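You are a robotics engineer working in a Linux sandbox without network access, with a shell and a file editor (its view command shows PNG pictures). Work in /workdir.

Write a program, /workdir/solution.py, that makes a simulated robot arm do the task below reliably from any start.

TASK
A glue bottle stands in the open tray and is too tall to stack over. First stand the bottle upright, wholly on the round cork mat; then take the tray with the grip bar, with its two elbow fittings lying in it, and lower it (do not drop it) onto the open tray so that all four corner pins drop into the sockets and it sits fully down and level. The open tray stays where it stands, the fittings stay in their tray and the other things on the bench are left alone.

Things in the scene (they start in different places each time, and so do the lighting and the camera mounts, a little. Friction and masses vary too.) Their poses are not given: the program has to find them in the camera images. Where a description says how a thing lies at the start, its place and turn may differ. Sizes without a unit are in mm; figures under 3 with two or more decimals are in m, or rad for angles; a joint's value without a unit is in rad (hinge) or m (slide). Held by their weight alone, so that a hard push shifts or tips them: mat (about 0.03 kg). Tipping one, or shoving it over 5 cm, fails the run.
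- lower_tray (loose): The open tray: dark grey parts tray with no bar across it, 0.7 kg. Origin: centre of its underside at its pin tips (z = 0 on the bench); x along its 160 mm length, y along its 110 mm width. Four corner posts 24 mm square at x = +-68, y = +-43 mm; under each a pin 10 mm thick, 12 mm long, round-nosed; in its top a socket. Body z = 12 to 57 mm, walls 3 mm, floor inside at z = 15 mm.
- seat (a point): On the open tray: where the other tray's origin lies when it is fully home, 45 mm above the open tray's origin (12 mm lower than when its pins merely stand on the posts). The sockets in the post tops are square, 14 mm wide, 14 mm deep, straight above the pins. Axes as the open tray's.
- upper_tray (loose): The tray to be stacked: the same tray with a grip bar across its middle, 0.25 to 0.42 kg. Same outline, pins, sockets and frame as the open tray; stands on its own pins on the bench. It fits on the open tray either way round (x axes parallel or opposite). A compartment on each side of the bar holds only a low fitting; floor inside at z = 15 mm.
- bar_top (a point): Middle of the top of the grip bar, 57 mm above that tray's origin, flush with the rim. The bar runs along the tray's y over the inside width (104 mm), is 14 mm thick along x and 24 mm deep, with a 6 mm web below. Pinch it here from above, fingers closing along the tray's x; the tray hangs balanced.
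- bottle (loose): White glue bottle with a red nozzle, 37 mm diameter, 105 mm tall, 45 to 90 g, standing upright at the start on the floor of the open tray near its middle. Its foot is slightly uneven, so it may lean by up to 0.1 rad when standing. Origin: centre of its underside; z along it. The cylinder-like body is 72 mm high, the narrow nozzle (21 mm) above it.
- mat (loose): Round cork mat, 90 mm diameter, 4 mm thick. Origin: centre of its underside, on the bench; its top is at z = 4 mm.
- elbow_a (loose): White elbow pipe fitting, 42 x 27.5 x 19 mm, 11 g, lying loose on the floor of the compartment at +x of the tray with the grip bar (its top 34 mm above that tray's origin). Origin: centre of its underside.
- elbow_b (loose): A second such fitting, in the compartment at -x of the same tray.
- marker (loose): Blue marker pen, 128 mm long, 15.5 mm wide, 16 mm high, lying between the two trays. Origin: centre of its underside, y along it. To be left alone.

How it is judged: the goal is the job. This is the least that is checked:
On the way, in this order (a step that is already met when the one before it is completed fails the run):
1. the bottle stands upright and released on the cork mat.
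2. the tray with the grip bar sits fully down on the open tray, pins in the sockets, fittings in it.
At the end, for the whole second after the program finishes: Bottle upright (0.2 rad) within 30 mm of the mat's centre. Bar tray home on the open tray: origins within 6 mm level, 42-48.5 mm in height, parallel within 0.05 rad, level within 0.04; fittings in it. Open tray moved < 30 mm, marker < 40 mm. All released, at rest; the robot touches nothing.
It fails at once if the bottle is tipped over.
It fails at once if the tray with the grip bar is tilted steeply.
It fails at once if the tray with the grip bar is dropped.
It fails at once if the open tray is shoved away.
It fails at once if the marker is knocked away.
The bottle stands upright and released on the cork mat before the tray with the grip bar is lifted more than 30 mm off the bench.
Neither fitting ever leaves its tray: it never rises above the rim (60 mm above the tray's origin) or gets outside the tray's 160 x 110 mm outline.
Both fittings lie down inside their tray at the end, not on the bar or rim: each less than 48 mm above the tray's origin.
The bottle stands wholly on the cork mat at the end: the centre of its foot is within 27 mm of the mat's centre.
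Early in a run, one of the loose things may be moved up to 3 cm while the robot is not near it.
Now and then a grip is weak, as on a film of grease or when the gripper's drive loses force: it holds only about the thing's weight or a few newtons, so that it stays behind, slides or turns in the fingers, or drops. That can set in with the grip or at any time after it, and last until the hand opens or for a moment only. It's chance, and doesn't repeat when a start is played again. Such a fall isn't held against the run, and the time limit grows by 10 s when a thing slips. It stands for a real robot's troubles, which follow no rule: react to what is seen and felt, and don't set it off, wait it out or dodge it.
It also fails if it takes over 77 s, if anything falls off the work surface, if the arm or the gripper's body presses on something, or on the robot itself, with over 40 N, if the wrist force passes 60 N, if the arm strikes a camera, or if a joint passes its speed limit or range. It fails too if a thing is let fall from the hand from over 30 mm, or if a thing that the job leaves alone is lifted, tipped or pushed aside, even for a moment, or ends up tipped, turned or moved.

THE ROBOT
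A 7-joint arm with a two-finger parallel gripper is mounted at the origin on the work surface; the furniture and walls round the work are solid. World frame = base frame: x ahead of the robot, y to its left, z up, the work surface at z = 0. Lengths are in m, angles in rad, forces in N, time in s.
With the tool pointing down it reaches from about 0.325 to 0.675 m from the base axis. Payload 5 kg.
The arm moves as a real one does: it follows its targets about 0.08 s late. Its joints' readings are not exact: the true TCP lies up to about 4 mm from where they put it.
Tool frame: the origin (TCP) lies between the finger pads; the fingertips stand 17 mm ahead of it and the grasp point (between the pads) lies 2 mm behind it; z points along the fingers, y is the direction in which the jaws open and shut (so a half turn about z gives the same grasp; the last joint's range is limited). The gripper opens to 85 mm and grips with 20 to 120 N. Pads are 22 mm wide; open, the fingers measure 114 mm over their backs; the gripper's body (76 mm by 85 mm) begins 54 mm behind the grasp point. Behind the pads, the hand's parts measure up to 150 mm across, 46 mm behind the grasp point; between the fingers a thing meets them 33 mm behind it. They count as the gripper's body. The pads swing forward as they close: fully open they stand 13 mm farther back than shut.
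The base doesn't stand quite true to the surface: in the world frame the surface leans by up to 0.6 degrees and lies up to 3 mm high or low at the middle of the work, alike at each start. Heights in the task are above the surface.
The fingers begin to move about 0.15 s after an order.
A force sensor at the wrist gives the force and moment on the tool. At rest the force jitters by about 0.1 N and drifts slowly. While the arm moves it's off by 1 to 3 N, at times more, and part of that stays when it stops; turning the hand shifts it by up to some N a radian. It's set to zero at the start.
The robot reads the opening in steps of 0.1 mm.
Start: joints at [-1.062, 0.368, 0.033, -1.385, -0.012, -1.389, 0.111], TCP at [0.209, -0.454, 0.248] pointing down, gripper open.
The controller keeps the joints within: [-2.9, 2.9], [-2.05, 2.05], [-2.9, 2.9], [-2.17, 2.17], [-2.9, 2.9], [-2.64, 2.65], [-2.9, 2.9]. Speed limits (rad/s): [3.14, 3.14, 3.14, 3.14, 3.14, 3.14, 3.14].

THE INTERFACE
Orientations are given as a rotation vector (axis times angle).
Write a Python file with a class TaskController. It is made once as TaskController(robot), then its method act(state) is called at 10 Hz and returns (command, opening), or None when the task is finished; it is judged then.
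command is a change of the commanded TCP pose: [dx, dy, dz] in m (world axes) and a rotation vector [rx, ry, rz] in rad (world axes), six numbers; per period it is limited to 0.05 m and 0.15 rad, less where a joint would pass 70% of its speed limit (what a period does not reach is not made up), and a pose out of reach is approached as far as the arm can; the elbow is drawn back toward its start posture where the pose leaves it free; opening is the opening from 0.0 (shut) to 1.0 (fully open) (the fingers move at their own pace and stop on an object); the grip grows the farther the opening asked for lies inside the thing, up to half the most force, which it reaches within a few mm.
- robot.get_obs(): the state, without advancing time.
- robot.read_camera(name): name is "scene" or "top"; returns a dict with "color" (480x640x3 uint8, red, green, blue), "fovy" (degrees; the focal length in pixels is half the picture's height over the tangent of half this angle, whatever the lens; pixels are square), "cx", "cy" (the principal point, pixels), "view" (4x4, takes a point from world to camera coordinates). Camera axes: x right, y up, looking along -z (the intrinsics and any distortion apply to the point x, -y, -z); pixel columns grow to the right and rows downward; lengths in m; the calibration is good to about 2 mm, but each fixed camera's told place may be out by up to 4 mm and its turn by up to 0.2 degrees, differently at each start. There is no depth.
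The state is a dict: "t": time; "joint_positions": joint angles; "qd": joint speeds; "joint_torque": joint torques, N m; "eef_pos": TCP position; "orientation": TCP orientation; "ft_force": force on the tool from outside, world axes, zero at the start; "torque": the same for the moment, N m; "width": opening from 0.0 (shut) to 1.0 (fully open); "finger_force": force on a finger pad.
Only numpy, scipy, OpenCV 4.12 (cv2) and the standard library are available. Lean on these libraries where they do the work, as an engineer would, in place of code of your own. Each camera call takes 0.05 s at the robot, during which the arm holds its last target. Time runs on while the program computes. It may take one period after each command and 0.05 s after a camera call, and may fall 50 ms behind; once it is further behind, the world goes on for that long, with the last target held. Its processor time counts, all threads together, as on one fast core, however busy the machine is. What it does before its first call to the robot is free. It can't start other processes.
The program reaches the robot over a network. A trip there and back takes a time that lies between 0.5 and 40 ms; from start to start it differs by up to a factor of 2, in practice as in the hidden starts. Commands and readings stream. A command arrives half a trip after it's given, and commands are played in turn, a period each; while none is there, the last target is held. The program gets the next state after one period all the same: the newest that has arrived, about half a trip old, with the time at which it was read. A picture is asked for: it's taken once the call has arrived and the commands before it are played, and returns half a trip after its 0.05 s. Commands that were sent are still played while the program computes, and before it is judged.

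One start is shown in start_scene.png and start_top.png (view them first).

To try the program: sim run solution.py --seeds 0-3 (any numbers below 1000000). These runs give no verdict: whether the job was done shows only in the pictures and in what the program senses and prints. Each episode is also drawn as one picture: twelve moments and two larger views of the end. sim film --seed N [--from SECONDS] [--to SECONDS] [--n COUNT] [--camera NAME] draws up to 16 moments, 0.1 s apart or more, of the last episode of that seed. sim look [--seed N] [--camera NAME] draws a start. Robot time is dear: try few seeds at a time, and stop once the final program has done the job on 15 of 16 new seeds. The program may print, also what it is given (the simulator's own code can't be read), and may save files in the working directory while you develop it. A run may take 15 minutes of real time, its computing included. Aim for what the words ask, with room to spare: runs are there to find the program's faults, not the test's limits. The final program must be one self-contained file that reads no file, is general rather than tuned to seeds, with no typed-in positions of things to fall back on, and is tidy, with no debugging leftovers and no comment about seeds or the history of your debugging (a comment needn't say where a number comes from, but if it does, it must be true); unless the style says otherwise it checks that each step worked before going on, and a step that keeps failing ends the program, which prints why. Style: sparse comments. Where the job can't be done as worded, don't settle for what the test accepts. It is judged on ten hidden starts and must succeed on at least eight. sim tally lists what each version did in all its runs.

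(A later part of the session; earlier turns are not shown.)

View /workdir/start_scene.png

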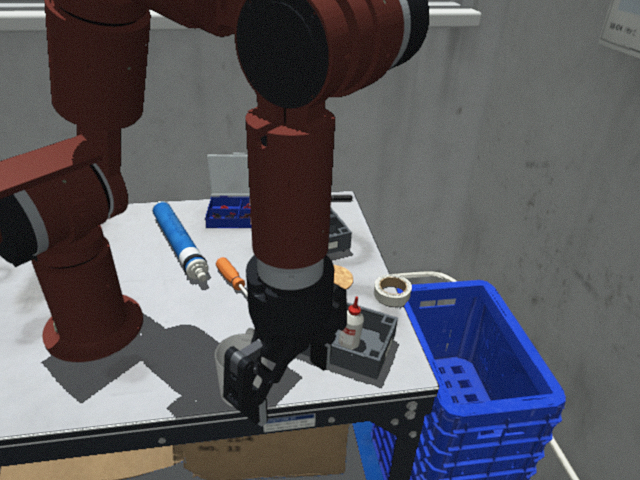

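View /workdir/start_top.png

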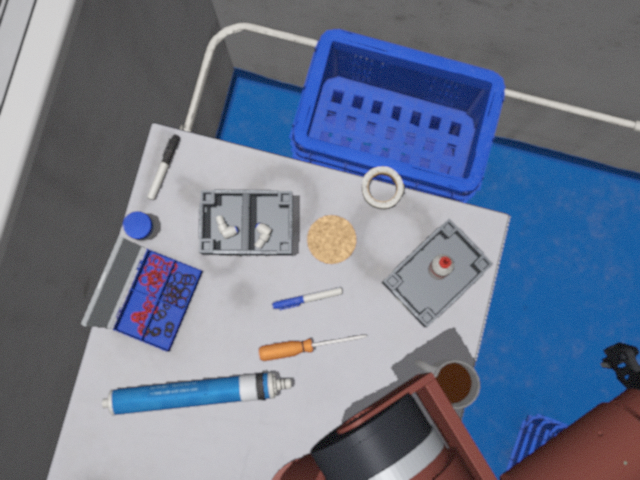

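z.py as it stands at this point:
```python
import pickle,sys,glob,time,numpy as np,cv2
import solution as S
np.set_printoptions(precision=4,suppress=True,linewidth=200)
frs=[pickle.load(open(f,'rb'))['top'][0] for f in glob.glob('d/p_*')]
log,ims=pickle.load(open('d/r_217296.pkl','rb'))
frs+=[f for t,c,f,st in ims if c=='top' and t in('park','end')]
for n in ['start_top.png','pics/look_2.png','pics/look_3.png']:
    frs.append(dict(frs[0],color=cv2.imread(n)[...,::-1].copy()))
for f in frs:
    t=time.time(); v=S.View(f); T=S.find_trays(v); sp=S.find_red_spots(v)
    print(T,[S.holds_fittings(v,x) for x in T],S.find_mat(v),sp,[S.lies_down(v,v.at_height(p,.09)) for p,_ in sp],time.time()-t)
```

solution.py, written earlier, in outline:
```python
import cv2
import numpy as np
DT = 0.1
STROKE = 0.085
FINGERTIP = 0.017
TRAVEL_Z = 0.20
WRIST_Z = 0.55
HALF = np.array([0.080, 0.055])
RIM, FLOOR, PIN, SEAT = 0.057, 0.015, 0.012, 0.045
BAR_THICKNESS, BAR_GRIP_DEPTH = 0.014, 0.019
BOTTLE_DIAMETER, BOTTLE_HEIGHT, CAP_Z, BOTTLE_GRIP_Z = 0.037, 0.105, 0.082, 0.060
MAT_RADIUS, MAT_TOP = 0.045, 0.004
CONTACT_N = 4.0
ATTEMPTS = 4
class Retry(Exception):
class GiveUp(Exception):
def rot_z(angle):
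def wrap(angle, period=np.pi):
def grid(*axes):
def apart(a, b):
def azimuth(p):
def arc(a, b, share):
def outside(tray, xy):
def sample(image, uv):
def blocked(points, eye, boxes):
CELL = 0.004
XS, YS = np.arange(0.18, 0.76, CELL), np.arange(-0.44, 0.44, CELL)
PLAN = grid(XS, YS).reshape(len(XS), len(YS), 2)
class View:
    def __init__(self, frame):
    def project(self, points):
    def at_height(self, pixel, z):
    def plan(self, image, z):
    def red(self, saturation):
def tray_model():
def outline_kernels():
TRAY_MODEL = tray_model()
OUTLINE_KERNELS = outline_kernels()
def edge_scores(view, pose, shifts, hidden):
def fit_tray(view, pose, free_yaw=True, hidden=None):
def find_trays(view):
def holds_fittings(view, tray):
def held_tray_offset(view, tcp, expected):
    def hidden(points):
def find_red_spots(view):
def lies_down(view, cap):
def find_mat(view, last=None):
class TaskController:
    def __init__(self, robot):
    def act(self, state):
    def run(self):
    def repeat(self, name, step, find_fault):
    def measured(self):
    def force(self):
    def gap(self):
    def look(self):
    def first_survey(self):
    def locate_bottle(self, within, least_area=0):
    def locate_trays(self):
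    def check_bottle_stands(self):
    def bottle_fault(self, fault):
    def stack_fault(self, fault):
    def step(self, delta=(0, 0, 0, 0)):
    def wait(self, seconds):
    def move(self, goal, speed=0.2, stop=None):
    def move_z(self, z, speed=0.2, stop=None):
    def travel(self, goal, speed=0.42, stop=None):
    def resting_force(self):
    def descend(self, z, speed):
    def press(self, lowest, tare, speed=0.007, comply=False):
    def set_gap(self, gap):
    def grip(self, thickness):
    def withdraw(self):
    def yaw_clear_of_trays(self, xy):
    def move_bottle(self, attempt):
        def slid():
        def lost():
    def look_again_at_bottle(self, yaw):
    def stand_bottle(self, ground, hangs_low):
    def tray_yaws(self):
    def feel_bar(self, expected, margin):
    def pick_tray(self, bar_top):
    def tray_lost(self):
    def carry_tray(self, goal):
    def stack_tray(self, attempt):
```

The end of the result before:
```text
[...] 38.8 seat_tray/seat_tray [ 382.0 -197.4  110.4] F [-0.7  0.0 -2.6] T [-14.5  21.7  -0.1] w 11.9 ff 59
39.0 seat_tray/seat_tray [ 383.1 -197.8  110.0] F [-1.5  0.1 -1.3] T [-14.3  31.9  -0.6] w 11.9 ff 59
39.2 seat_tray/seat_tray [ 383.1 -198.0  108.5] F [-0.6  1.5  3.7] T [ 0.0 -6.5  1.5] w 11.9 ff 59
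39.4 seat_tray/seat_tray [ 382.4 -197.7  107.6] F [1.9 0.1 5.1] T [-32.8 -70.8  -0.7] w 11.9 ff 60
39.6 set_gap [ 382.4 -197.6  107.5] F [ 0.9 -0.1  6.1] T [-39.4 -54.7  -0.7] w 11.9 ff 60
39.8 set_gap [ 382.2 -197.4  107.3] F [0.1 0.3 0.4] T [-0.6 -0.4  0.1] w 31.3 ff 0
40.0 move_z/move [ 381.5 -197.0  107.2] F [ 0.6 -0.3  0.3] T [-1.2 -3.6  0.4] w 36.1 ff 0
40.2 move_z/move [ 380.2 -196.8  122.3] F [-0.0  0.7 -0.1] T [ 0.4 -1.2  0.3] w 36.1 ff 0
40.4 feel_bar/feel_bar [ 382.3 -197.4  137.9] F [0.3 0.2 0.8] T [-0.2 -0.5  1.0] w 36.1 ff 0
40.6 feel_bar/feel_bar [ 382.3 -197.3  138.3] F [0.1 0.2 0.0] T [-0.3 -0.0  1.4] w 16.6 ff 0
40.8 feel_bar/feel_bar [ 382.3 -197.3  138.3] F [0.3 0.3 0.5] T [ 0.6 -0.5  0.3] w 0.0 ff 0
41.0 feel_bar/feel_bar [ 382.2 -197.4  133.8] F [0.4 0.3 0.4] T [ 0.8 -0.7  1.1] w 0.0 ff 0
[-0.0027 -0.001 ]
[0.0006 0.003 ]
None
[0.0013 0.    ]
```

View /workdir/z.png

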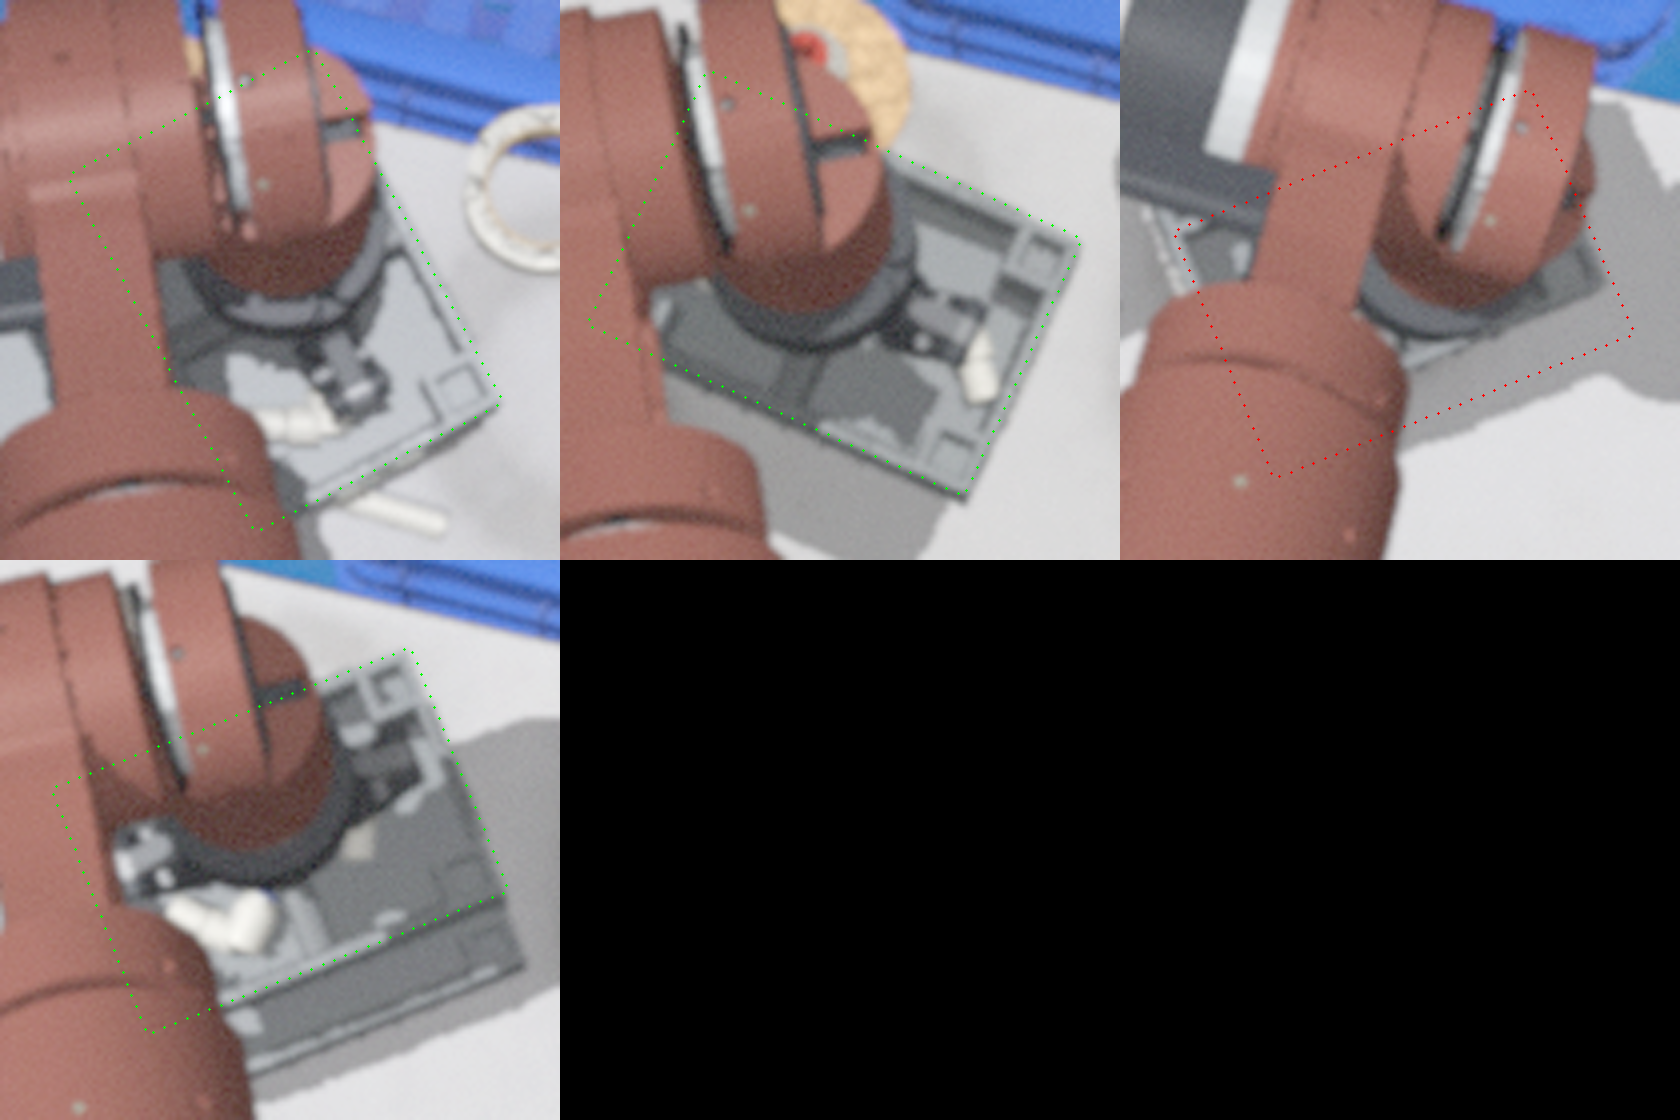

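```bash
cd /workdir; sim film --seed 2 --from 15 --to 19.5 --n 16 --camera top; cat > z.py <<'E'
import pickle,sys,numpy as np,cv2
import solution as S
log,ims=pickle.load(open('d/r_2180787.pkl','rb'))
out=[]
for tag,c,f,st in ims:
    if st['t']<20:
        v=S.View(f); im=cv2.resize(f['color'][150:330,150:480,::-1],None,fx=2.5,fy=2.5,interpolation=cv2.INTER_CUBIC)
        e=np.array([0.4216,-0.1867,0,2.9358])
        for q in v.project(S.TRAY_MODEL[0][S.TRAY_MODEL[3]]@S.rot_z(e[3]).T+e[:3]): cv2.circle(im,tuple(int(x) for x in np.round((q-150+.5)*2.5-.5)),1,(0,255,0),-1)
        cv2.putText(im,'%.1f'%st['t'],(5,20),0,.7,(0,255,255),2); out.append(im)
out.append(out[0]*0)
cv2.imwrite('z.png',np.vstack([np.hstack(out[i:i+2]) for i in range(0,6,2)]))
E
python3 z.py; ls pics
```

View /workdir/z.png

```text
picture: /workdir/pics/part_1_2.png
film_2_0.png
film_2_1.png
film_3_0.png
film_6_1.png
film_6_2.png
film_6_3.png
look_1.png
look_2.png
look_3.png
look_4.png
part_0_0.png
part_1_2.png
```

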